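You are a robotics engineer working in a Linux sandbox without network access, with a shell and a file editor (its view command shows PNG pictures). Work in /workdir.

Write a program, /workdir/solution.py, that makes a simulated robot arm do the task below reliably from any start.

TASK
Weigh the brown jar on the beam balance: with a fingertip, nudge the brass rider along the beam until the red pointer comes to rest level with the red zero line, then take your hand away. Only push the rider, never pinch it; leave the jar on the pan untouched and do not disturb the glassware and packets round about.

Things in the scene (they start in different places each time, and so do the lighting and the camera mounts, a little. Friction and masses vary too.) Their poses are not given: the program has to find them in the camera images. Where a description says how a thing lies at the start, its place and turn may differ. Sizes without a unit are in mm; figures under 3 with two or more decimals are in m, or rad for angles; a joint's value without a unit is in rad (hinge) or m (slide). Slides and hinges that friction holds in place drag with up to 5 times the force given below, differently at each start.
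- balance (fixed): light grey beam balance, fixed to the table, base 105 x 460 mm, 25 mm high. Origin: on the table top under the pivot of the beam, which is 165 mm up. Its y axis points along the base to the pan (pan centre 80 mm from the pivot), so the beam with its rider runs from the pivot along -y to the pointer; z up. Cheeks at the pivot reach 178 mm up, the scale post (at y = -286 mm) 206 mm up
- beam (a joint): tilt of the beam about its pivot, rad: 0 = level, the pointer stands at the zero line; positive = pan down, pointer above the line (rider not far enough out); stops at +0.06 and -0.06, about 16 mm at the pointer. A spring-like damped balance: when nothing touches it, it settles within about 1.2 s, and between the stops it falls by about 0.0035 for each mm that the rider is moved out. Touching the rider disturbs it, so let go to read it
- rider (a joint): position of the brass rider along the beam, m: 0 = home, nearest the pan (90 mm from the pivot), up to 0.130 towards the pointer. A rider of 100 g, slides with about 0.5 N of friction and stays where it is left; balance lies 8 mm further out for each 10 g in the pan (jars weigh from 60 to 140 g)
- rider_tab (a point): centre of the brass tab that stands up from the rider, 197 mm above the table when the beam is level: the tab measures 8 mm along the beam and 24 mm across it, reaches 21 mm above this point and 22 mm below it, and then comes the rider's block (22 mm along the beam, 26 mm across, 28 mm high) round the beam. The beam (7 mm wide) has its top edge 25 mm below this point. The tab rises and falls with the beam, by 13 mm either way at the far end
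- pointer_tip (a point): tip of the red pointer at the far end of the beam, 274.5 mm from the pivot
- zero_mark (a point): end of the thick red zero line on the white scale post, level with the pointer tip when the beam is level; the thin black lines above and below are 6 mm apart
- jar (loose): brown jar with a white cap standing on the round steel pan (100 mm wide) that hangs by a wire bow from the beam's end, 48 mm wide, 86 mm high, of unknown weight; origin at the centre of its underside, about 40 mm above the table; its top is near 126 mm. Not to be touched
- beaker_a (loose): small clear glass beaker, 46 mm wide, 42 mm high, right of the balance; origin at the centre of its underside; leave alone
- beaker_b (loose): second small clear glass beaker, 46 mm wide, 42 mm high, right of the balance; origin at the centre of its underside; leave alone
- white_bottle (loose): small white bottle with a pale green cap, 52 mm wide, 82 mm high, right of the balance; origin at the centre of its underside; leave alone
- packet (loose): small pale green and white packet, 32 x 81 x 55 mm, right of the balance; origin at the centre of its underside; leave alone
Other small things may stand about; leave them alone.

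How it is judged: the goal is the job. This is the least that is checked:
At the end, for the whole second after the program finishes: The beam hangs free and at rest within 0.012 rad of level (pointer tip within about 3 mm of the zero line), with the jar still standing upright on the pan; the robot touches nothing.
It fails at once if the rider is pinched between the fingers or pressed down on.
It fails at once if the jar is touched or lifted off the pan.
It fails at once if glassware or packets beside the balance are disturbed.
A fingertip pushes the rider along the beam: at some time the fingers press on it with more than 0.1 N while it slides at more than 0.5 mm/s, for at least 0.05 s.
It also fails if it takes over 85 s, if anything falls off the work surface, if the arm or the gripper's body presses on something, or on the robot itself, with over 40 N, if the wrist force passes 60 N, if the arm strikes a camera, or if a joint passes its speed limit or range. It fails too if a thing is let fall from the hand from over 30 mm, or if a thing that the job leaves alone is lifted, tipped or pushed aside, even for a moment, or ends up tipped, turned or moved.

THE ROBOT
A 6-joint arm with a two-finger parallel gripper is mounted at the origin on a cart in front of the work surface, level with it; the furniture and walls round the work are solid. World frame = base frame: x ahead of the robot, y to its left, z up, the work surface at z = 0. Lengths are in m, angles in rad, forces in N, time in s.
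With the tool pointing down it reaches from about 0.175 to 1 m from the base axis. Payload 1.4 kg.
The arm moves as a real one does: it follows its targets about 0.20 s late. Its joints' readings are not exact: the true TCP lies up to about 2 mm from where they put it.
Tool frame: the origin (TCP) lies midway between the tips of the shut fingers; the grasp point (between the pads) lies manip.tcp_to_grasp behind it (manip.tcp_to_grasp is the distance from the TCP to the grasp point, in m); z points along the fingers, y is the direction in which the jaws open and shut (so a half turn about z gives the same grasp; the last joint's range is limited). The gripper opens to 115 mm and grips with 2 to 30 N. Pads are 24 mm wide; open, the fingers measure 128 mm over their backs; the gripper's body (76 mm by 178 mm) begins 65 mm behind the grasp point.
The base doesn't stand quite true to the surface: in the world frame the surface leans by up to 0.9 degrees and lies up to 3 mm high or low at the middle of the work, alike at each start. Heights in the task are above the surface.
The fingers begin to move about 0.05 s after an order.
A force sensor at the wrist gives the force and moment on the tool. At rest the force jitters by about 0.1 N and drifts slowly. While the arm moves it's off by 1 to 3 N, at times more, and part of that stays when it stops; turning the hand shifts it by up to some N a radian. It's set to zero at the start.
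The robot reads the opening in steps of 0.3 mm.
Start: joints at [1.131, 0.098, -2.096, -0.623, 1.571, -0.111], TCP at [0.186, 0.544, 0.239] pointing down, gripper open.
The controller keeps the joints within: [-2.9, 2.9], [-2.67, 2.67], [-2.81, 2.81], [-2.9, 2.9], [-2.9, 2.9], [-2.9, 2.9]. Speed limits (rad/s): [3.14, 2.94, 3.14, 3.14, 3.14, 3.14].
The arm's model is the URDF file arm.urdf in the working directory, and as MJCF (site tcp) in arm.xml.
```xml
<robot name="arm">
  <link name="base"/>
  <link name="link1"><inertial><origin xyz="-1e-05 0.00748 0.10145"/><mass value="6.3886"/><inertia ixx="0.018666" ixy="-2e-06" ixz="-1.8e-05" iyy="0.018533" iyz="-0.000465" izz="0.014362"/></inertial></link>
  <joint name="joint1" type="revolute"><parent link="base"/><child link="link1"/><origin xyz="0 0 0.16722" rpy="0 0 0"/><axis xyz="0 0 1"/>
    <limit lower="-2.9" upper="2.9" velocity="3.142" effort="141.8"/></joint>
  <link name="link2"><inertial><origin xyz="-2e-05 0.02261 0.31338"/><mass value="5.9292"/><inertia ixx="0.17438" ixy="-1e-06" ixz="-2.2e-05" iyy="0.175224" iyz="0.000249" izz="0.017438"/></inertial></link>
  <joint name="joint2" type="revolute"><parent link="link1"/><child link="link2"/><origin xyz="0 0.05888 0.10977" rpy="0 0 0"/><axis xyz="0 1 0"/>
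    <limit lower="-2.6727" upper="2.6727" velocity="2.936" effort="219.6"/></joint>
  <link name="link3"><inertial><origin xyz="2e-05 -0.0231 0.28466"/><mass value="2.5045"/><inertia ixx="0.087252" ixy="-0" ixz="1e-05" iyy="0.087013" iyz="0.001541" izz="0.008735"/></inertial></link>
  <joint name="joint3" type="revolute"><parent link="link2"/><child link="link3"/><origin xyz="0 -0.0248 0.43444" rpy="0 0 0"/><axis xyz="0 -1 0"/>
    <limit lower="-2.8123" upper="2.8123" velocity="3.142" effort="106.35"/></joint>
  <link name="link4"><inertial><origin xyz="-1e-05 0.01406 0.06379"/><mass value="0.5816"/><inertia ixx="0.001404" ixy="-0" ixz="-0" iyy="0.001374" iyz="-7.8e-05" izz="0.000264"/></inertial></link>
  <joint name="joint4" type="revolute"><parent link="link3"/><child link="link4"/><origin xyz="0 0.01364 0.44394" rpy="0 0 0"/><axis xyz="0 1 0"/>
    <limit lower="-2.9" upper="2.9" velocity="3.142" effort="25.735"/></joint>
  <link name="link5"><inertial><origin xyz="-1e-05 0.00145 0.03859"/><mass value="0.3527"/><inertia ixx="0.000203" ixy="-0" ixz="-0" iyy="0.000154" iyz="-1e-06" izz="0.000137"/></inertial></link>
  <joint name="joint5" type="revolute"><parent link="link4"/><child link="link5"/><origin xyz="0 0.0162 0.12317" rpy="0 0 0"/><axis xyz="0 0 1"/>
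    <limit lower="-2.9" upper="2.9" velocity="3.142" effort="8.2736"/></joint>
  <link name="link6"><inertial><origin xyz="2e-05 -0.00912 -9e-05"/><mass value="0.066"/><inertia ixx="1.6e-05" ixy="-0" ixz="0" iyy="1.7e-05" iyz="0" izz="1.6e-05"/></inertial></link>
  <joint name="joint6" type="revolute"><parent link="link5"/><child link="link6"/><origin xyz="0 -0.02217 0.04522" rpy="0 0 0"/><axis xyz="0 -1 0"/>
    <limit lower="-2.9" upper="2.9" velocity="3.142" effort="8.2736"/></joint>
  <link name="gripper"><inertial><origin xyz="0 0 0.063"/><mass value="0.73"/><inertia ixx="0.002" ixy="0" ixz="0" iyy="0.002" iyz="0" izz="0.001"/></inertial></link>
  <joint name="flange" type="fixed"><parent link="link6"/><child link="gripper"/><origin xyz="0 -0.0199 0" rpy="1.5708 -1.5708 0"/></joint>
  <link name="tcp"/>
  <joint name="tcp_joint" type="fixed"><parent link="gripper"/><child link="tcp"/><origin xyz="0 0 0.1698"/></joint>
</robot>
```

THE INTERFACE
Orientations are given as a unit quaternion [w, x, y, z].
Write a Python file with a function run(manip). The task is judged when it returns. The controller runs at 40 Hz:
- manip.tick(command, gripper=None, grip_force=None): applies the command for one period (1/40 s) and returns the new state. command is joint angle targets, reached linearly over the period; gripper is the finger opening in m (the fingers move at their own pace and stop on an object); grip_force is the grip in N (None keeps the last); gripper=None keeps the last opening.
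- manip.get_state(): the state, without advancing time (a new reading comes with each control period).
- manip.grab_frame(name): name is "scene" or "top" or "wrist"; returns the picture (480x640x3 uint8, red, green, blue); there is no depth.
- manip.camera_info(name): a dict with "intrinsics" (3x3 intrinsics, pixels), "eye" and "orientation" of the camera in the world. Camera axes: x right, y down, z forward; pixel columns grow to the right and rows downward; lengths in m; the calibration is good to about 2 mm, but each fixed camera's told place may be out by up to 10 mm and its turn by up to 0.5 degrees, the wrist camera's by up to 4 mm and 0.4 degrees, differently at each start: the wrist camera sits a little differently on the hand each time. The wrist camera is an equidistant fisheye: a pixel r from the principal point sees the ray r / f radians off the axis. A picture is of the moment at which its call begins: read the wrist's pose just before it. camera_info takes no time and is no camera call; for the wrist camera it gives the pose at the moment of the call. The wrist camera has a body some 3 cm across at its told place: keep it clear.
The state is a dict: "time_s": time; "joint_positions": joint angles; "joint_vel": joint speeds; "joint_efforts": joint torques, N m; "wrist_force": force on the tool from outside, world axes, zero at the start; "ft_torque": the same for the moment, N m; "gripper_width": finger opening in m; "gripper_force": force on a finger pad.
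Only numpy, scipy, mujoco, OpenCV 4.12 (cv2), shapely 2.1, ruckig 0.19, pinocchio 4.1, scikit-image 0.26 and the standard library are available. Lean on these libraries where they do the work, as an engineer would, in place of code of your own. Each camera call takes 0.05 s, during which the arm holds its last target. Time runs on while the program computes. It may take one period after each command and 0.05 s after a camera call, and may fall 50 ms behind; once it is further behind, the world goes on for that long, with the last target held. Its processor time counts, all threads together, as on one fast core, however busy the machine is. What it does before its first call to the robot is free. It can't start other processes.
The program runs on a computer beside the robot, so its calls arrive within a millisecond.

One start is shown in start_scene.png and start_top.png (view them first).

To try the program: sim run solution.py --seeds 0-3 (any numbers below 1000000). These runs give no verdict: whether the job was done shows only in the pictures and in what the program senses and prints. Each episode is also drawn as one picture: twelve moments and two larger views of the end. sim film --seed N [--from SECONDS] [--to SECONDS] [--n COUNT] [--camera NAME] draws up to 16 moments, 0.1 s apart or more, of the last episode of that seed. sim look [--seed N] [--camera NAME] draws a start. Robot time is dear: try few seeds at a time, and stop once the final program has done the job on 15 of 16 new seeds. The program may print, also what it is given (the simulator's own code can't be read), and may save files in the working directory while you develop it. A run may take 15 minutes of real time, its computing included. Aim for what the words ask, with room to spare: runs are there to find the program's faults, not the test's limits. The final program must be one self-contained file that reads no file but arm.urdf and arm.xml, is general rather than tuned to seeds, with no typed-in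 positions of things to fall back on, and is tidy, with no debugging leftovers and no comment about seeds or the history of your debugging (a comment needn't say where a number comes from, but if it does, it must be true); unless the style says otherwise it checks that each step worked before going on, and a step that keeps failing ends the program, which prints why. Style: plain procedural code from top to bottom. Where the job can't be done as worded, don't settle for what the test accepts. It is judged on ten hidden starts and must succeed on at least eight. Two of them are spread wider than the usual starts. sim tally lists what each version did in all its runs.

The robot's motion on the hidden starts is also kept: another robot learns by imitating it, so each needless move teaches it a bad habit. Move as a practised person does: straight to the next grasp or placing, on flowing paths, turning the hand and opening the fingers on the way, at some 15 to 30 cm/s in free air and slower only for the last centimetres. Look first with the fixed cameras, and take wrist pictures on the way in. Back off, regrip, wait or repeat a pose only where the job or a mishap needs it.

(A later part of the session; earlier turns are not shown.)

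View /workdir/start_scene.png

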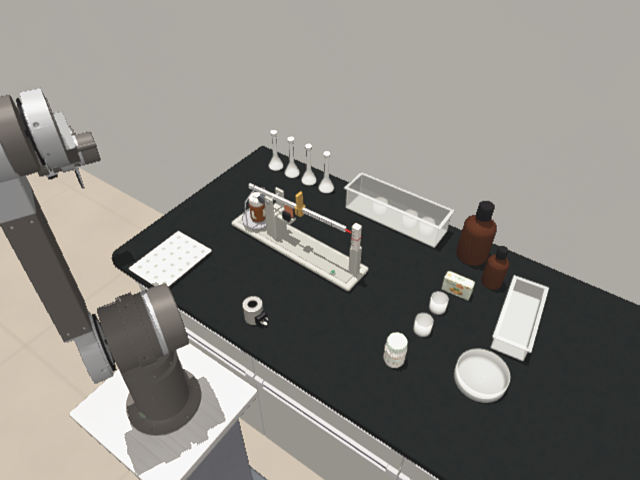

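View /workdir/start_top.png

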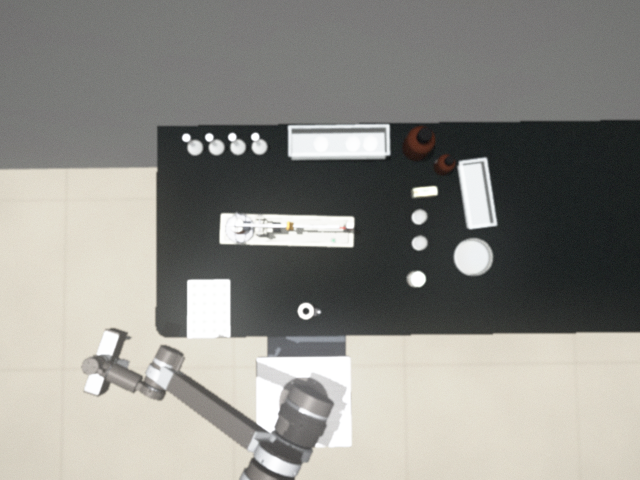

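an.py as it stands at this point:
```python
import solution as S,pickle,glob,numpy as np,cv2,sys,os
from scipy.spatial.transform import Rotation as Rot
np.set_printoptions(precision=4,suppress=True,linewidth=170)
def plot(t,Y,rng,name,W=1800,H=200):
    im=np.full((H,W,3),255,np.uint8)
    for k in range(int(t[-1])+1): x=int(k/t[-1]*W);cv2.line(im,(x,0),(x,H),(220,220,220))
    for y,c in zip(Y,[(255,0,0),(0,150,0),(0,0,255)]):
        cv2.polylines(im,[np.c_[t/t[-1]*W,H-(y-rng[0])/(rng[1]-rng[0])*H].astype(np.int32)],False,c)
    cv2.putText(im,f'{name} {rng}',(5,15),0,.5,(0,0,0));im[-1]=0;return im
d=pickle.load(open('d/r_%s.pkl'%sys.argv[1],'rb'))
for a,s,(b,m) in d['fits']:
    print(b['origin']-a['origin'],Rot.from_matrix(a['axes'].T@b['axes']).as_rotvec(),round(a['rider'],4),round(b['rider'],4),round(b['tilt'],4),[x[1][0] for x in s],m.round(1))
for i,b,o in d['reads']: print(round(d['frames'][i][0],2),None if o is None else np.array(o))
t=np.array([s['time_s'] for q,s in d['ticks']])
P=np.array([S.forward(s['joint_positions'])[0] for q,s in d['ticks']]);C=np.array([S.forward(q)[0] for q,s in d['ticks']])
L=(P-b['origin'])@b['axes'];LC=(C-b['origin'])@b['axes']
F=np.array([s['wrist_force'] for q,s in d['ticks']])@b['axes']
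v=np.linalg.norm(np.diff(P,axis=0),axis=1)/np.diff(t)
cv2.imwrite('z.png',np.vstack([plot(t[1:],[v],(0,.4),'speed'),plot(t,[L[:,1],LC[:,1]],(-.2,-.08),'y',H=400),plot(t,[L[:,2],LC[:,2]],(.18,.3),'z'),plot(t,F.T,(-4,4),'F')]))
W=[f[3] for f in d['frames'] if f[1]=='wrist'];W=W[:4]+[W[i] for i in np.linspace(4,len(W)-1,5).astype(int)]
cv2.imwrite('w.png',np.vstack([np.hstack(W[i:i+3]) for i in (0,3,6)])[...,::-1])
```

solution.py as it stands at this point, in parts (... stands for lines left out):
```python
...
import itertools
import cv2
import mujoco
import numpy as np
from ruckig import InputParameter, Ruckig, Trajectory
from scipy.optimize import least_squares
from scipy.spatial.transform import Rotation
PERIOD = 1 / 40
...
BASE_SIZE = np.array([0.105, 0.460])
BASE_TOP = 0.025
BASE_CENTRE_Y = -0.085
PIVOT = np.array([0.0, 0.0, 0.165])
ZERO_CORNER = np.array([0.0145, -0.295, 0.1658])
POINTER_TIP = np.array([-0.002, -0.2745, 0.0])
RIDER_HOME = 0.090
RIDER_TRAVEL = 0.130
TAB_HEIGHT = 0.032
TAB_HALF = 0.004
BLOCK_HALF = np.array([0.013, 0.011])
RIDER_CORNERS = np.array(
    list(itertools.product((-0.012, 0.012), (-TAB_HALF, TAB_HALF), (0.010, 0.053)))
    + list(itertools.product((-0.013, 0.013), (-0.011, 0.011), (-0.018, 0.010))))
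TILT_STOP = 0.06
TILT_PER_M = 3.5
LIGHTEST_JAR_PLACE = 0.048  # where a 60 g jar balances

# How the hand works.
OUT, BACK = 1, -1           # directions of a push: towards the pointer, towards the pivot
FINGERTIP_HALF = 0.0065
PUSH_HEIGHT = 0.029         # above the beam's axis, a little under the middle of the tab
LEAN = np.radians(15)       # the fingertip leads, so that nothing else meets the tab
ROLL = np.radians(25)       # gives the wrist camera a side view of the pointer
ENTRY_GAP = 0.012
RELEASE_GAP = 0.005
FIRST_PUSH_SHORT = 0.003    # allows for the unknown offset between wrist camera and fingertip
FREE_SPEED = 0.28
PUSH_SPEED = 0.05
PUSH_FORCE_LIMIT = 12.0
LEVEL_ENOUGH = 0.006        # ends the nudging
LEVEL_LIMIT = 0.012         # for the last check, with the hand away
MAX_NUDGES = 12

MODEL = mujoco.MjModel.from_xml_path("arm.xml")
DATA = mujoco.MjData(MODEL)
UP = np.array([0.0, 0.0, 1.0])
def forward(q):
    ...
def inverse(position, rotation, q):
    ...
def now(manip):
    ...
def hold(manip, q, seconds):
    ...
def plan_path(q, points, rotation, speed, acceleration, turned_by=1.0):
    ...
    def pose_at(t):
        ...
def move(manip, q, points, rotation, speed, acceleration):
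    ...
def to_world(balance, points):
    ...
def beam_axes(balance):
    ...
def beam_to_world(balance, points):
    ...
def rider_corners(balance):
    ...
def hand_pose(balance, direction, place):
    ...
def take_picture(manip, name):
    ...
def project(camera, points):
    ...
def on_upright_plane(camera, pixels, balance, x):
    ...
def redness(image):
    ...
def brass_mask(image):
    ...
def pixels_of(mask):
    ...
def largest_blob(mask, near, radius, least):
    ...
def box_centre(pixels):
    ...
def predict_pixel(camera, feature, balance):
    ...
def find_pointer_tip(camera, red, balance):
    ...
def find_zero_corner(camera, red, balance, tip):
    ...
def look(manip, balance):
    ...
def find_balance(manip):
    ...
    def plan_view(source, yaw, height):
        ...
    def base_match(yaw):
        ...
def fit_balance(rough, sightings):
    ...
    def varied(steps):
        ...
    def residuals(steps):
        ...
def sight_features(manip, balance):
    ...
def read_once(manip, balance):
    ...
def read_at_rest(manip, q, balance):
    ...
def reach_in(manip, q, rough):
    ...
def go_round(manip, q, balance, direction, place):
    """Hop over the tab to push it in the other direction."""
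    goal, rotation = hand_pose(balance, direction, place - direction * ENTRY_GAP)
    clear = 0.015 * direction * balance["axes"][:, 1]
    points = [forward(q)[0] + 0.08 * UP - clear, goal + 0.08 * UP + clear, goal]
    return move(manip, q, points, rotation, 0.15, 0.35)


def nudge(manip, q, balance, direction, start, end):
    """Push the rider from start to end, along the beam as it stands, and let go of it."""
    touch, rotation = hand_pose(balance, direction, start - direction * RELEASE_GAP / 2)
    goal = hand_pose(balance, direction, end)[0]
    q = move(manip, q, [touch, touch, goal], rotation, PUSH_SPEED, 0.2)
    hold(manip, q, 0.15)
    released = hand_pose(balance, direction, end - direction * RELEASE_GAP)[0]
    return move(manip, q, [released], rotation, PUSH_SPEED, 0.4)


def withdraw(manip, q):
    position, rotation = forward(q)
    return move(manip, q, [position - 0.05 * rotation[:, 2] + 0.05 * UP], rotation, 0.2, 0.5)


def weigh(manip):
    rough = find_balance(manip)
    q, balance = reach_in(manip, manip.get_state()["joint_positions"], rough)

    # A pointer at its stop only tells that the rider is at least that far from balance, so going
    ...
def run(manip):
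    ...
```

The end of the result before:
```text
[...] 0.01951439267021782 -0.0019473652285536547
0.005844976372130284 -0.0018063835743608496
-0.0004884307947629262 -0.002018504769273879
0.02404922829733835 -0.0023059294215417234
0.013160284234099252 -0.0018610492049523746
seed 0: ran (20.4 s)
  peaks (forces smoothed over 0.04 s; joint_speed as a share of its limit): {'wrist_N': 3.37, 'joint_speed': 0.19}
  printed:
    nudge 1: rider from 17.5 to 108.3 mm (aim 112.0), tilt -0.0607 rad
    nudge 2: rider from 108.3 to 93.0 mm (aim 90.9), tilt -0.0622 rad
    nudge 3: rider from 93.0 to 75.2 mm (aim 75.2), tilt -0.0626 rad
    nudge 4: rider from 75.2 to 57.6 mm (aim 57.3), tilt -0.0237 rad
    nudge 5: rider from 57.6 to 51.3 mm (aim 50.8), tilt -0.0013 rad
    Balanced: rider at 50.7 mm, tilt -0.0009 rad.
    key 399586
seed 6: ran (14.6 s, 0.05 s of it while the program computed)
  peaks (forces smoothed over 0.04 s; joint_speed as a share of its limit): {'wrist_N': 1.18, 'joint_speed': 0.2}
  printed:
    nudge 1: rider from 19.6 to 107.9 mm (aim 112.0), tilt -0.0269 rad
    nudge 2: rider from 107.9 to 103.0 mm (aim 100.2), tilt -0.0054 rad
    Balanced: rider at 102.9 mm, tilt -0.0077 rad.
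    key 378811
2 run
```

```bash
cd /workdir; python an.py 399586 >/dev/null; sim film --seed 0 --from 5 --to 11 --n 12 --camera scene; sim tally
```

View /workdir/z.png

View /workdir/w.png

```text
picture: /workdir/pics/part_0_0.png
version 1, probe0.py: 8 runs, on seeds 0-7; peak wrist force 0 N, highest fall 0 mm, largest shift of a thing to be left alone 0 mm
version 2, probe1.py: 1 runs, on seeds 2; peak wrist force 1 N, highest fall 0 mm, largest shift of a thing to be left alone 0 mm
version 3, dev.py: 2 runs, on seeds 0-1; peak wrist force 3 N, highest fall 0 mm, largest shift of a thing to be left alone 0 mm
version 4, dev.py: 6 runs, on seeds 2-7; peak wrist force 3 N, highest fall 0 mm, largest shift of a thing to be left alone 0 mm
version 5, dev.py: 2 runs, on seeds 0,6; peak wrist force 3 N, highest fall 0 mm, largest shift of a thing to be left alone 0 mm
The program as it stands hasn't run.
```

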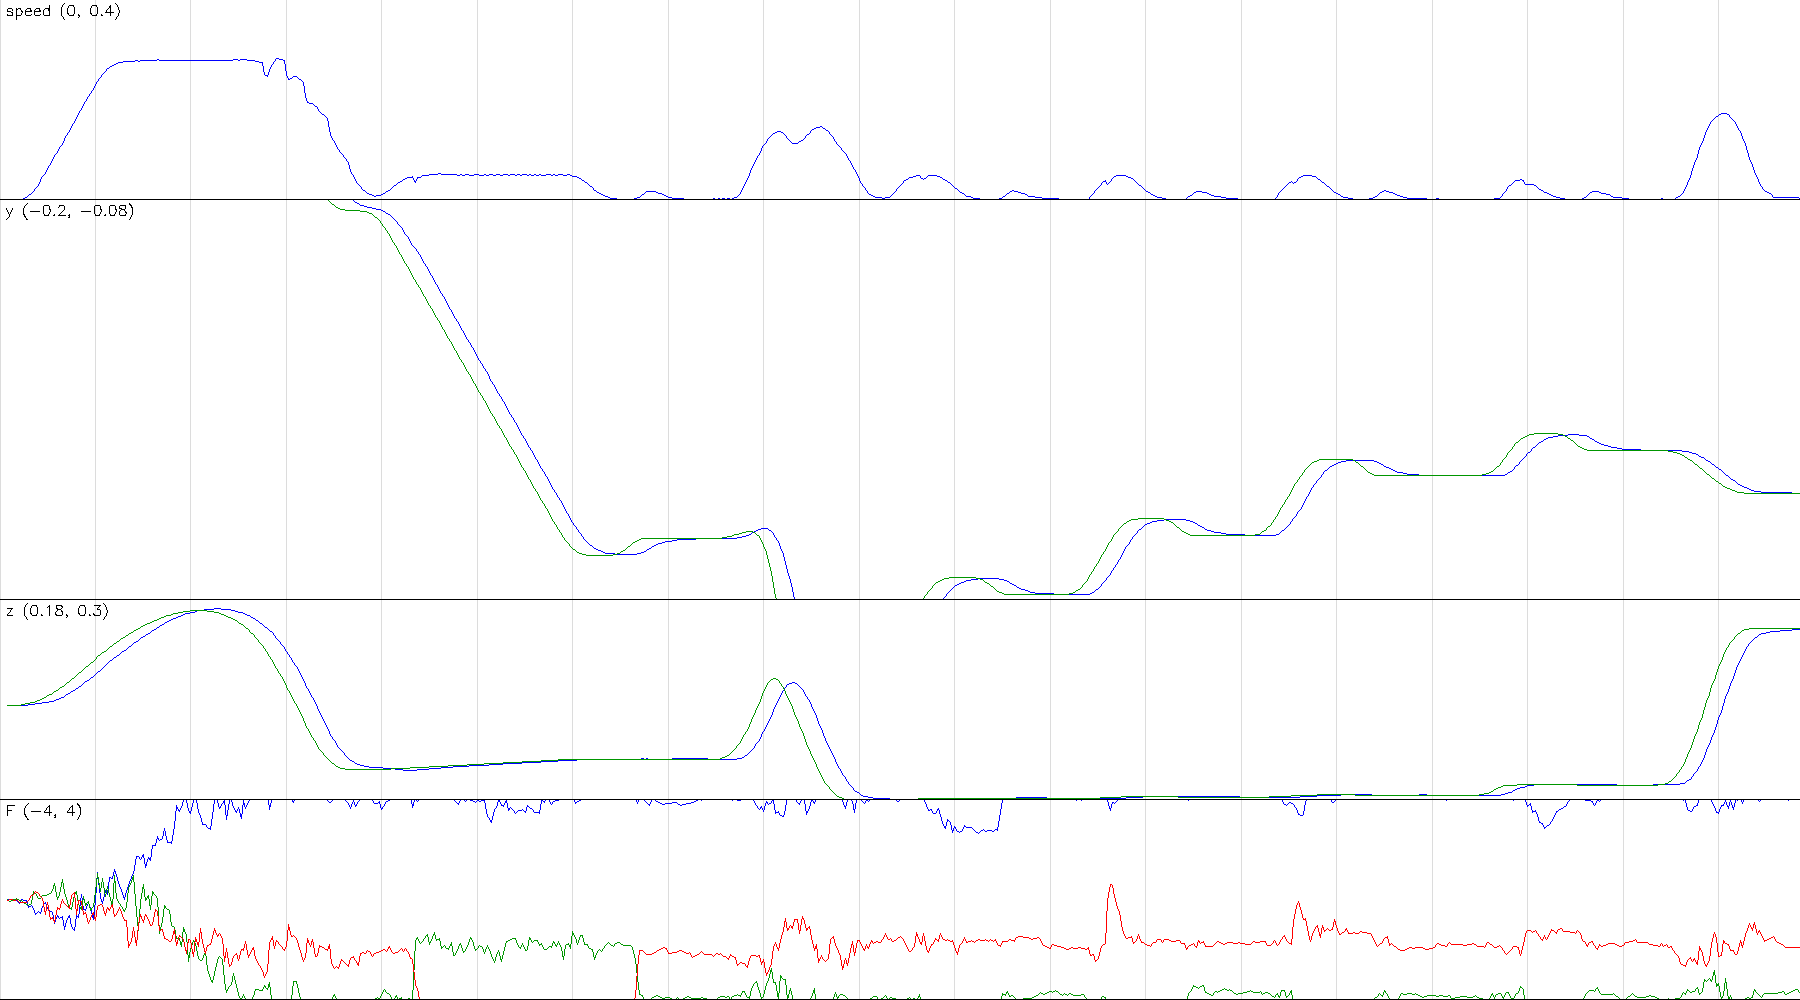

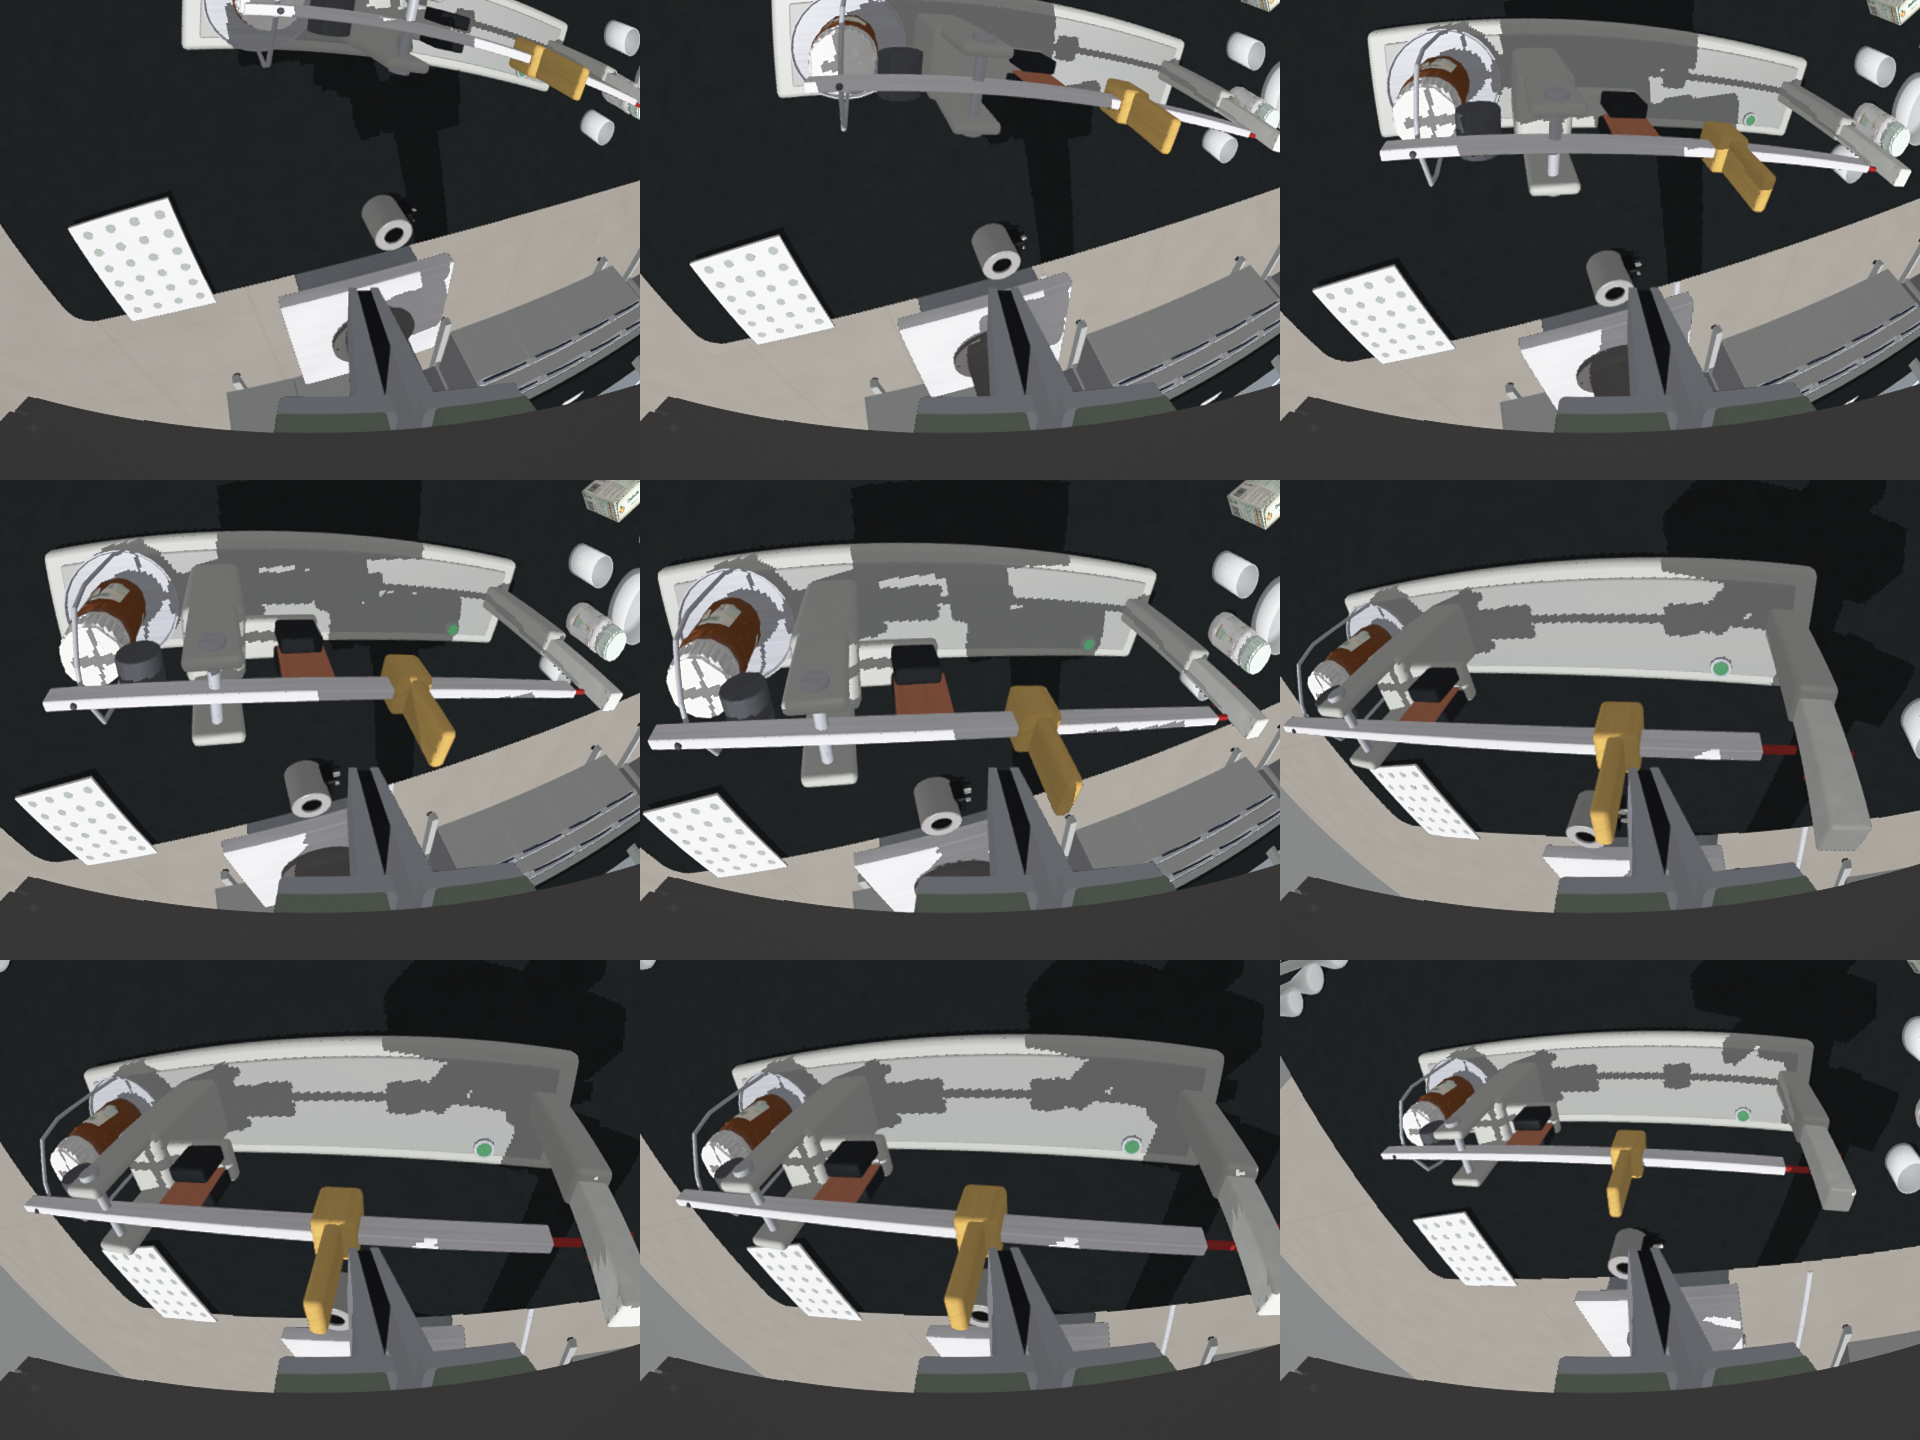

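```bash
cd /workdir; python - <<'E'
s=open('solution.py').read()
def rep(a,b):
    global s
    assert s.count(a)==1,a
    s=s.replace(a,b)
rep('RELEASE_GAP = 0.005\n','RELEASE_GAP = {OUT: 0.005, BACK: 0.015}  # the wider gap keeps the zero line in view\n')
rep('LEVEL_ENOUGH = 0.006','LEVEL_ENOUGH = 0.005')
a=s.index('def nudge');b=s.index('def withdraw')
s=s[:a]+'''def nudge(manip, q, balance, direction, start, end):
    """Push the rider from start to end and let go of it.

    The push runs a little nearer to level than the beam stands, so that the fingertip's friction
    does not jam the beam against a stop.
    """
    touch, rotation = hand_pose(balance, direction, start - direction * RELEASE_GAP[OUT] / 2)
    goal = hand_pose({**balance, "tilt": 0.85 * balance["tilt"]}, direction, end)[0]
    q = move(manip, q, [touch, touch, goal], rotation, PUSH_SPEED, 0.2)
    hold(manip, q, 0.15)
    released = hand_pose(balance, direction, end - direction * RELEASE_GAP[direction])[0]
    return move(manip, q, [released], rotation, PUSH_SPEED, 0.4)


'''+s[b:]
open('solution.py','w').write(s)
E
sed -i "s/plot(t,F.T,(-4,4),'F')/plot(t,(F-F[np.searchsorted(t,4.0)]).T,(-4,4),'F')/" an.py
(sed 's/^LIGHTEST_JAR_PLACE = 0.048/LIGHTEST_JAR_PLACE = 0.078/' solution.py; cat rec.py) > dev.py; sim run dev.py --seeds 0 | grep -v drawn; python an.py 399586 | tail -3
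```

View /workdir/z.png

```text
seed 0: ran (16.2 s)
  peaks (forces smoothed over 0.04 s; joint_speed as a share of its limit): {'wrist_N': 3.39, 'joint_speed': 0.19}
  printed:
    nudge 1: rider from 17.5 to 74.2 mm (aim 78.0), tilt -0.0612 rad
    nudge 2: rider from 74.2 to 59.0 mm (aim 56.8), tilt -0.0285 rad
    nudge 3: rider from 59.0 to 51.2 mm (aim 50.9), tilt -0.0017 rad
    Balanced: rider at 50.7 mm, tilt -0.0014 rad.
    key 399586
1 run
14.4 [-0.0012  0.0507]
14.53 [-0.0014  0.0508]
14.65 [-0.0015  0.0507]
```

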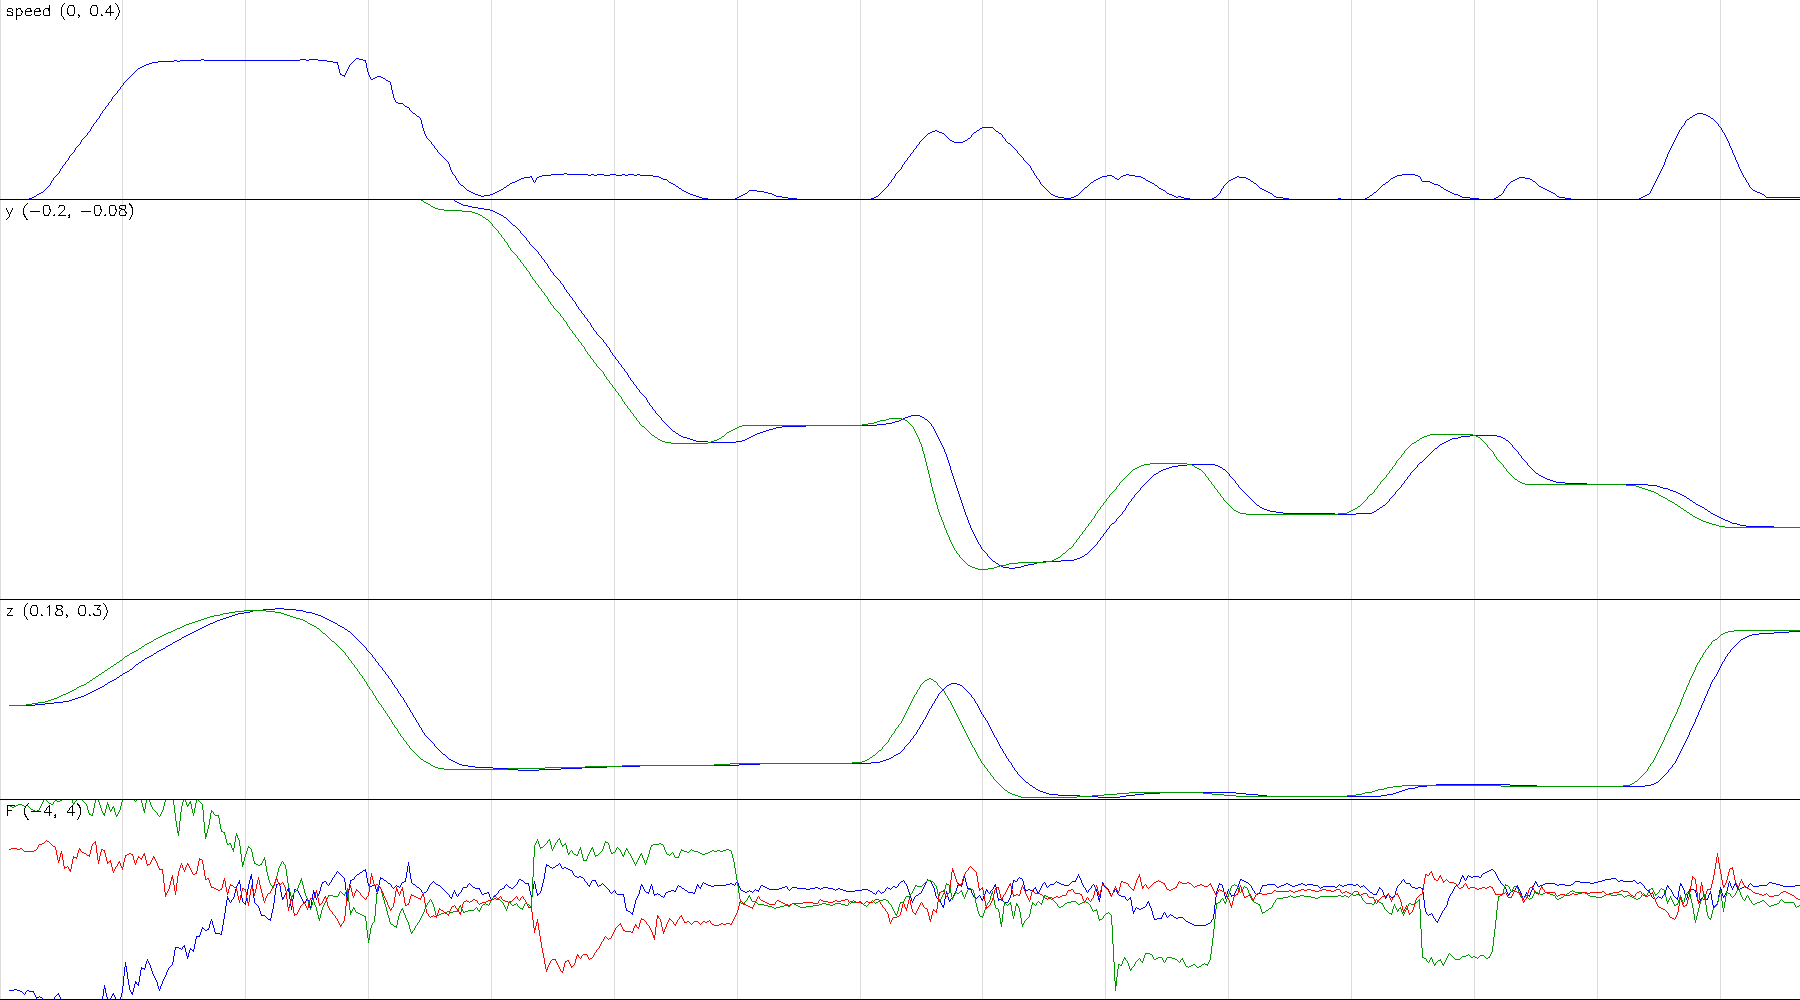

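```bash
cd /workdir; sed -n 150,460p solution.py; awk 'length>100' solution.py; sim run solution.py --seeds 100-107
```

```text


def rider_corners(balance):
    return beam_to_world(balance, RIDER_CORNERS - [0, RIDER_HOME + balance["rider"], 0])


def hand_pose(balance, direction, place):
    """The TCP pose in which the fingertip just touches the tab of a rider at the given place."""
    slant = Rotation.from_euler("xy", [-direction * LEAN, ROLL]).as_matrix()
    rotation = balance["axes"] @ slant @ np.diag([1.0, -1.0, -1.0])
    face = np.array([0, direction * TAB_HALF - RIDER_HOME - place, PUSH_HEIGHT])
    return beam_to_world(balance, face) - direction * FINGERTIP_HALF * rotation[:, 1], rotation


# ---------------------------------------------------------------- the cameras

def take_picture(manip, name):
    info = manip.camera_info(name)
    image = manip.grab_frame(name)
    intrinsics = np.asarray(info["intrinsics"])
    camera = {"focal": intrinsics[0, 0], "centre": intrinsics[:2, 2], "fisheye": name == "wrist",
              "eye": np.asarray(info["eye"]),
              "axes": Rotation.from_quat(info["orientation"], scalar_first=True).as_matrix()}
    return camera, image


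def project(camera, points):
    local = (np.atleast_2d(points) - camera["eye"]) @ camera["axes"]
    radius = np.maximum(np.hypot(local[:, 0], local[:, 1]), 1e-9)
    scale = np.arctan2(radius, local[:, 2]) / radius if camera["fisheye"] else 1 / local[:, 2]
    return camera["centre"] + camera["focal"] * local[:, :2] * scale[:, None]


def on_upright_plane(camera, pixels, balance, x):
    """Where wrist pixels lie, in the balance's frame, if they are on its plane of that x."""
    offset = (np.atleast_2d(pixels) - camera["centre"]) / camera["focal"]
    angle = np.linalg.norm(offset, axis=1)
    rays = np.c_[offset * np.sinc(angle / np.pi)[:, None], np.cos(angle)]
    rays = rays @ camera["axes"].T @ balance["axes"]
    eye = (camera["eye"] - balance["origin"]) @ balance["axes"]
    return eye + rays * ((x - eye[0]) / rays[:, 0])[:, None]


def redness(image):
    """How much pure red each pixel holds, whatever grey it is mixed with; zero where little."""
    r, g, b = cv2.split(image.astype(np.float32))
    amount = np.minimum(r - 2 * g + b, r - g)
    return amount * ((amount > 15) & (g - b < 0.35 * (r - g)))


def brass_mask(image):
    r, g, b = cv2.split(image.astype(np.float32))
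    return (r > 45) & (r - b > 0.35 * r) & (g > 0.7 * r) & (g < 1.03 * r)


def pixels_of(mask):
    return np.argwhere(mask)[:, ::-1].astype(float)


def largest_blob(mask, near, radius, least):
    """Pixels of the largest blob near a pixel; None if there is none or the frame cuts it."""
    _, labels, stats, centres = cv2.connectedComponentsWithStats(mask.astype(np.uint8))
    areas = stats[:, cv2.CC_STAT_AREA] * (np.linalg.norm(centres - near, axis=1) < radius)
    areas[0] = 0
    best = areas.argmax()
    x, y, width, height = stats[best, :4]
    if areas[best] < least or min(x, y, mask.shape[1] - x - width, mask.shape[0] - y - height) < 2:
        return None
    return pixels_of(labels == best)


def box_centre(pixels):
    return (pixels.min(axis=0) + pixels.max(axis=0)) / 2


def predict_pixel(camera, feature, balance):
    if feature == "rider":
        return box_centre(project(camera, rider_corners(balance)))
    if feature == "pointer":
        return project(camera, beam_to_world(balance, POINTER_TIP))[0]
    return project(camera, to_world(balance, ZERO_CORNER))[0]


def find_pointer_tip(camera, red, balance):
    """The pixel at the end of the pointer's centre line, or None."""
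    expected = predict_pixel(camera, "pointer", balance)
    pixels = largest_blob(red > 35, expected, 60, 12)
    if pixels is None:
        return None
    along = expected - project(camera, beam_to_world(balance, 0.95 * POINTER_TIP))[0]
    along /= np.linalg.norm(along)
    middle = pixels.mean(axis=0)
    return middle + along * np.percentile((pixels - middle) @ along, 95)


def find_zero_corner(camera, red, balance, tip):
    """The pixel of the speck of zero line that shows past the scale post, or None.

    It is sought from the pointer's tip: a fixed way further along the beam, and at most as far
    above or below as the stops allow.
    """
    pixels = pixels_of(red > 0)
    points = on_upright_plane(camera, pixels, balance, ZERO_CORNER[0]) - ZERO_CORNER
    points -= on_upright_plane(camera, tip, balance, POINTER_TIP[0]) - PIVOT - POINTER_TIP
    pixels = pixels[(np.abs(points[:, 1]) < 0.007) & (np.abs(points[:, 2]) < 0.022)]
    if not len(pixels):
        return None
    weights = red[pixels[:, 1].astype(int), pixels[:, 0].astype(int)]
    speck = np.linalg.norm(pixels - pixels[weights.argmax()], axis=1) < 5
    return np.average(pixels[speck], axis=0, weights=weights[speck])


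def look(manip, balance):
    """One wrist picture: the camera, the rider's pixels, the pointer's tip and the zero corner."""
    camera, image = take_picture(manip, "wrist")
    red = redness(image)
    rider = largest_blob(brass_mask(image), predict_pixel(camera, "rider", balance), 120, 150)
    tip = find_pointer_tip(camera, red, balance)
    zero = None if tip is None else find_zero_corner(camera, red, balance, tip)
    return camera, rider, tip, zero


# ---------------------------------------------------------------- finding and reading the balance

def find_balance(manip):
    """Rough pose of the balance, from its bright base and its brass rider in the top picture."""
    camera, image = take_picture(manip, "top")
    cell, size, middle = 0.003, 400, np.array([0.55, 0.0])

    def plan_view(source, yaw, height):
        """The picture as a map of the plane at that height; columns run along the turned y axis."""
        axes = Rotation.from_euler("z", yaw).as_matrix()
        cells = np.float32([[0, 0], [size, 0], [size, size], [0, size]])
        points = np.c_[(cells[:, ::-1] - size / 2) * cell, np.zeros(4)] @ axes.T + [*middle, height]
        warp = cv2.getPerspectiveTransform(np.float32(project(camera, points)), cells)
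        return cv2.warpPerspective(source, warp, (size, size)), axes

    def base_match(yaw):
        """Best contrast between a base-sized rectangle and a narrow ring round it."""
        view, axes = plan_view(bright, yaw, BASE_TOP)
        inner = (BASE_SIZE[::-1] / cell).astype(int) // 2 * 2 + 1
        inside = cv2.boxFilter(view, -1, tuple(inner), normalize=False)
        ring = cv2.boxFilter(view, -1, tuple(inner + 8), normalize=False) - inside
        score = inside / inner.prod() - ring / ((inner + 8).prod() - inner.prod())
        _, best, _, (column, row) = cv2.minMaxLoc(score)
        centre = np.array([row - size / 2, column - size / 2, 0]) * cell
        return best, yaw, axes, [*middle, 0] + axes @ (centre - [0, BASE_CENTRE_Y, 0])

    grey = cv2.cvtColor(image, cv2.COLOR_RGB2GRAY)
    bright = np.float32(cv2.threshold(grey, 0, 1, cv2.THRESH_OTSU)[1])
    yaw = 0.0
    for span, step in ((48, 4), (3, 0.5)):
        yaws = yaw + np.radians(np.arange(-span, span + step, step))
        score, yaw, axes, origin = max(map(base_match, yaws), key=lambda match: match[0])
    if score < 0.6:
        raise RuntimeError("the top camera does not show the balance's base")

    balance = {"origin": origin, "axes": axes, "rider": 0.0, "tilt": TILT_STOP}
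    places = np.arange(0, RIDER_TRAVEL, 0.002)
    track = np.array([[0, -RIDER_HOME - place, TAB_HEIGHT / 2] for place in places])
    pixels = np.float32(project(camera, beam_to_world(balance, track)))
    yellow = cv2.blur(np.float32(image[..., 1]) - np.float32(image[..., 2]), (5, 5))
    along = cv2.remap(yellow, pixels[None, :, 0], pixels[None, :, 1], cv2.INTER_LINEAR)[0]
    balance["rider"] = places[along.argmax()]
    return balance


def fit_balance(rough, sightings):
    """The balance near the rough one that best explains the sightings, and the misses in pixels."""
    spread = np.array([0.02, 0.02, 0.006, 0.01, 0.01, 0.012, 0.02, 0.06])

    def varied(steps):
        change = steps * spread
        return {"origin": rough["origin"] + change[:3],
                "axes": rough["axes"] @ Rotation.from_rotvec(change[3:6]).as_matrix(),
                "rider": rough["rider"] + change[6], "tilt": rough["tilt"] + change[7]}

    def residuals(steps):
        balance = varied(steps)
        misses = [predict_pixel(camera, feature, balance) - pixel
                  for camera, feature, pixel in sightings]
        return np.r_[np.ravel(misses), steps]

    result = least_squares(residuals, np.zeros(8), method="lm", xtol=1e-2, ftol=1e-2)
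    return varied(result.x), np.linalg.norm(result.fun[:-8].reshape(-1, 2), axis=1)


def sight_features(manip, balance):
    """What one wrist picture shows, as a list of (camera, feature, pixel)."""
    camera, rider, tip, zero = look(manip, balance)
    found = {"rider": None if rider is None else box_centre(rider), "pointer": tip, "zero": zero}
    return [(camera, feature, pixel) for feature, pixel in found.items() if pixel is not None]


def read_once(manip, balance):
    """Tilt of the beam and place of the rider from one wrist picture, or None."""
    camera, rider, tip, zero = look(manip, balance)
    if rider is None or zero is None:
        return None
    pivot = PIVOT + on_upright_plane(camera, zero, balance, ZERO_CORNER[0])[0] - ZERO_CORNER
    _, y, z = on_upright_plane(camera, tip, balance, POINTER_TIP[0])[0] - pivot
    tilt = np.arctan2(z, -y)

    # The edge of the block's side that is farthest from the camera is never hidden by the fingers.
    outline = on_upright_plane(camera, rider, balance, BLOCK_HALF[0]) - pivot
    places = -(outline @ beam_axes({"tilt": tilt}))[:, 1] - RIDER_HOME
    eye_place = -((camera["eye"] - balance["origin"]) @ balance["axes"])[1] - RIDER_HOME
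    if eye_place < np.median(places):
        return tilt, np.percentile(places, 99.5) - BLOCK_HALF[1]
    return tilt, np.percentile(places, 0.5) + BLOCK_HALF[1]


def read_at_rest(manip, q, balance):
    """Watch the pointer until it stands still; returns the balance with tilt and rider as read."""
    began = now(manip)
    readings = []
    while now(manip) - began < 4.0:
        hold(manip, q, 0.075)
        reading = read_once(manip, balance)
        if reading is not None:
            readings.append(reading)
        if len(readings) >= 4 and np.ptp([tilt for tilt, _ in readings[-4:]]) < 0.002:
            tilt, rider = np.mean(readings[-2:], axis=0)
            return {**balance, "tilt": tilt, "rider": rider}
    raise RuntimeError("the pointer does not come to rest" if len(readings) >= 4
                       else "the wrist camera does not show pointer, zero line and rider")


# ---------------------------------------------------------------- the steps of the job

def reach_in(manip, q, rough):
    """Swing the shutting fingers in behind the rider, correcting the aim from wrist pictures."""
    start = forward(q)[0]
    goal, rotation = hand_pose(rough, OUT, rough["rider"] - ENTRY_GAP)
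    points = [start + 0.35 * (goal - start) + 0.08 * UP,
              goal + 0.07 * rough["axes"][:, 1] + 0.14 * UP, goal]
    duration, pose_at = plan_path(q, points, rotation, FREE_SPEED, 0.35, turned_by=0.75)

    balance, sightings = rough, []
    picture_distances = [0.16, 0.10, 0.05, 0.015, 0.001]
    eased, correction = np.zeros(3), np.zeros(3)
    began, t = now(manip), 0.0
    while t < duration:
        earlier, t = t, now(manip) + PERIOD - began
        position, rotation, left = pose_at(t)
        blend = 1 - np.exp((earlier - t) / 0.1)
        eased += blend * (hand_pose(balance, OUT, balance["rider"] - ENTRY_GAP)[0] - goal - eased)
        correction += blend * (eased - correction)
        q = inverse(position + correction, rotation, q)
        manip.tick(q, gripper=0.0, grip_force=10.0)
        if picture_distances and left < picture_distances[0]:
            picture_distances.pop(0)
            sightings += sight_features(manip, balance)
            if sightings:
                balance, misses = fit_balance(rough, sightings)
            if len(picture_distances) == 2:
                seen = [feature for _, feature, _ in sightings]
                if min(seen.count("rider"), seen.count("pointer")) < 2 or np.median(misses) > 3:
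                    raise RuntimeError("the wrist camera does not find the rider and the pointer")
    return q, balance


def go_round(manip, q, balance, direction, place):
    """Hop over the tab to push it in the other direction."""
    goal, rotation = hand_pose(balance, direction, place - direction * ENTRY_GAP)
    clear = 0.015 * direction * balance["axes"][:, 1]
    points = [forward(q)[0] + 0.08 * UP - clear, goal + 0.08 * UP + clear, goal]
    return move(manip, q, points, rotation, 0.15, 0.35)


def nudge(manip, q, balance, direction, start, end):
    """Push the rider from start to end and let go of it.

    The push runs a little nearer to level than the beam stands, so that the fingertip's friction
    does not jam the beam against a stop.
    """
    touch, rotation = hand_pose(balance, direction, start - direction * RELEASE_GAP[OUT] / 2)
    goal = hand_pose({**balance, "tilt": 0.85 * balance["tilt"]}, direction, end)[0]
    q = move(manip, q, [touch, touch, goal], rotation, PUSH_SPEED, 0.2)
    hold(manip, q, 0.15)
    released = hand_pose(balance, direction, end - direction * RELEASE_GAP[direction])[0]
    return move(manip, q, [released], rotation, PUSH_SPEED, 0.4)


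def withdraw(manip, q):
    position, rotation = forward(q)
    return move(manip, q, [position - 0.05 * rotation[:, 2] + 0.05 * UP], rotation, 0.2, 0.5)


def weigh(manip):
    rough = find_balance(manip)
    q, balance = reach_in(manip, manip.get_state()["joint_positions"], rough)

    # A pointer at its stop only tells that the rider is at least that far from balance, so going
    # by the pointer alone never overshoots. No jar balances short of the lightest one.
    direction, slack, idle = OUT, -FIRST_PUSH_SHORT, 0
    for count in range(MAX_NUDGES):
        start = balance["rider"]
        end = start + balance["tilt"] / TILT_PER_M
        if balance["tilt"] > 0.8 * TILT_STOP:
            end = max(end, LIGHTEST_JAR_PLACE)
        end = np.clip(end, 0.0, RIDER_TRAVEL)
        if direction * (end - start) < 0:
            direction = -direction
            q = go_round(manip, q, balance, direction, start + slack)
        q = nudge(manip, q, balance, direction, start + slack, end + slack)
        balance = read_at_rest(manip, q, {**balance, "rider": end})
        print(f"nudge {count + 1}: rider from {start * 1000:.1f} to {balance['rider'] * 1000:.1f} mm"
              f" (aim {end * 1000:.1f}), tilt {balance['tilt']:+.4f} rad")
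        if abs(balance["tilt"]) < LEVEL_ENOUGH:
            break
        print(f"nudge {count + 1}: rider from {start * 1000:.1f} to {balance['rider'] * 1000:.1f} mm"
seed 100: ran (13.32 s)
  peaks (forces smoothed over 0.04 s; joint_speed as a share of its limit): {'wrist_N': 2.61, 'joint_speed': 0.2}
  printed:
    nudge 1: rider from 25.2 to 44.7 mm (aim 48.0), tilt +0.0577 rad
    nudge 2: rider from 44.7 to 60.9 mm (aim 61.2), tilt +0.0231 rad
    nudge 3: rider from 60.9 to 66.9 mm (aim 67.5), tilt +0.0032 rad
    Balanced: rider at 65.3 mm, tilt +0.0023 rad.
seed 101: ran (15.45 s, 0.05 s of it while the program computed)
  peaks (forces smoothed over 0.04 s; joint_speed as a share of its limit): {'wrist_N': 1.42, 'joint_speed': 0.17}
  printed:
    nudge 1: rider from 26.0 to 43.0 mm (aim 48.0), tilt +0.0603 rad
    nudge 2: rider from 43.0 to 60.1 mm (aim 60.2), tilt +0.0594 rad
    nudge 3: rider from 60.1 to 77.1 mm (aim 77.1), tilt +0.0444 rad
    nudge 4: rider from 77.1 to 89.9 mm (aim 89.8), tilt +0.0013 rad
    Balanced: rider at 88.8 mm, tilt +0.0034 rad.
seed 102: ran (13.03 s, 0.06 s of it while the program computed)
  peaks (forces smoothed over 0.04 s; joint_speed as a share of its limit): {'wrist_N': 1.67, 'joint_speed': 0.2}
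  printed:
    nudge 1: rider from 25.1 to 43.4 mm (aim 48.0), tilt +0.0607 rad
    nudge 2: rider from 43.4 to 61.0 mm (aim 60.8), tilt +0.0270 rad
    nudge 3: rider from 61.0 to 68.6 mm (aim 68.7), tilt +0.0048 rad
    Balanced: rider at 68.1 mm, tilt +0.0041 rad.
seed 103: ran (15.95 s)
  peaks (forces smoothed over 0.04 s; joint_speed as a share of its limit): {'wrist_N': 2.53, 'joint_speed': 0.18}
  printed:
    nudge 1: rider from 7.9 to 44.5 mm (aim 48.0), tilt +0.0616 rad
    nudge 2: rider from 44.5 to 61.8 mm (aim 62.0), tilt +0.0613 rad
    nudge 3: rider from 61.8 to 79.0 mm (aim 79.3), tilt +0.0451 rad
    nudge 4: rider from 79.0 to 92.2 mm (aim 91.9), tilt +0.0017 rad
    Balanced: rider at 91.1 mm, tilt +0.0030 rad.
seed 104: ran (15.37 s, 0.05 s of it while the program computed)
  peaks (forces smoothed over 0.04 s; joint_speed as a share of its limit): {'wrist_N': 3.28, 'joint_speed': 0.2}
  printed:
    nudge 1: rider from 21.3 to 42.7 mm (aim 48.0), tilt +0.0600 rad
    nudge 2: rider from 42.7 to 59.7 mm (aim 59.9), tilt +0.0593 rad
    nudge 3: rider from 59.7 to 76.8 mm (aim 76.6), tilt +0.0159 rad
    nudge 4: rider from 76.8 to 80.9 mm (aim 81.3), tilt +0.0029 rad
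    Balanced: rider at 80.3 mm, tilt -0.0004 rad.
seed 105: ran (15.2 s)
  peaks (forces smoothed over 0.04 s; joint_speed as a share of its limit): {'wrist_N': 1.95, 'joint_speed': 0.18}
  printed:
    nudge 1: rider from 27.0 to 46.3 mm (aim 48.0), tilt +0.0593 rad
    nudge 2: rider from 46.3 to 63.1 mm (aim 63.2), tilt +0.0587 rad
    nudge 3: rider from 63.1 to 79.6 mm (aim 79.9), tilt +0.0474 rad
    nudge 4: rider from 79.6 to 92.5 mm (aim 93.1), tilt +0.0047 rad
    Balanced: rider at 92.4 mm, tilt +0.0036 rad.
seed 106: ran (10.97 s)
  peaks (forces smoothed over 0.04 s; joint_speed as a share of its limit): {'wrist_N': 1.74, 'joint_speed': 0.21}
  printed:
    nudge 1: rider from 9.3 to 43.6 mm (aim 48.0), tilt +0.0316 rad
    nudge 2: rider from 43.6 to 52.2 mm (aim 52.6), tilt +0.0029 rad
    Balanced: rider at 51.0 mm, tilt +0.0027 rad.
seed 107: ran (11.87 s, 0.05 s of it while the program computed)
  peaks (forces smoothed over 0.04 s; joint_speed as a share of its limit): {'wrist_N': 2.99, 'joint_speed': 0.17}
  printed:
    nudge 1: rider from 12.5 to 44.7 mm (aim 48.0), tilt +0.0599 rad
    nudge 2: rider from 44.7 to 61.5 mm (aim 61.8), tilt +0.0048 rad
    Balanced: rider at 60.2 mm, tilt +0.0057 rad.
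seed 100 drawn, picture: /workdir/pics/film_28_100.png
seed 101 drawn, picture: /workdir/pics/film_28_101.png
seed 102 drawn, picture: /workdir/pics/film_28_102.png
seed 103 drawn, picture: /workdir/pics/film_28_103.png
seed 104 drawn, picture: /workdir/pics/film_28_104.png
seed 105 drawn, picture: /workdir/pics/film_28_105.png
seed 106 drawn, picture: /workdir/pics/film_28_106.png
seed 107 drawn, picture: /workdir/pics/film_28_107.png
8 run
```

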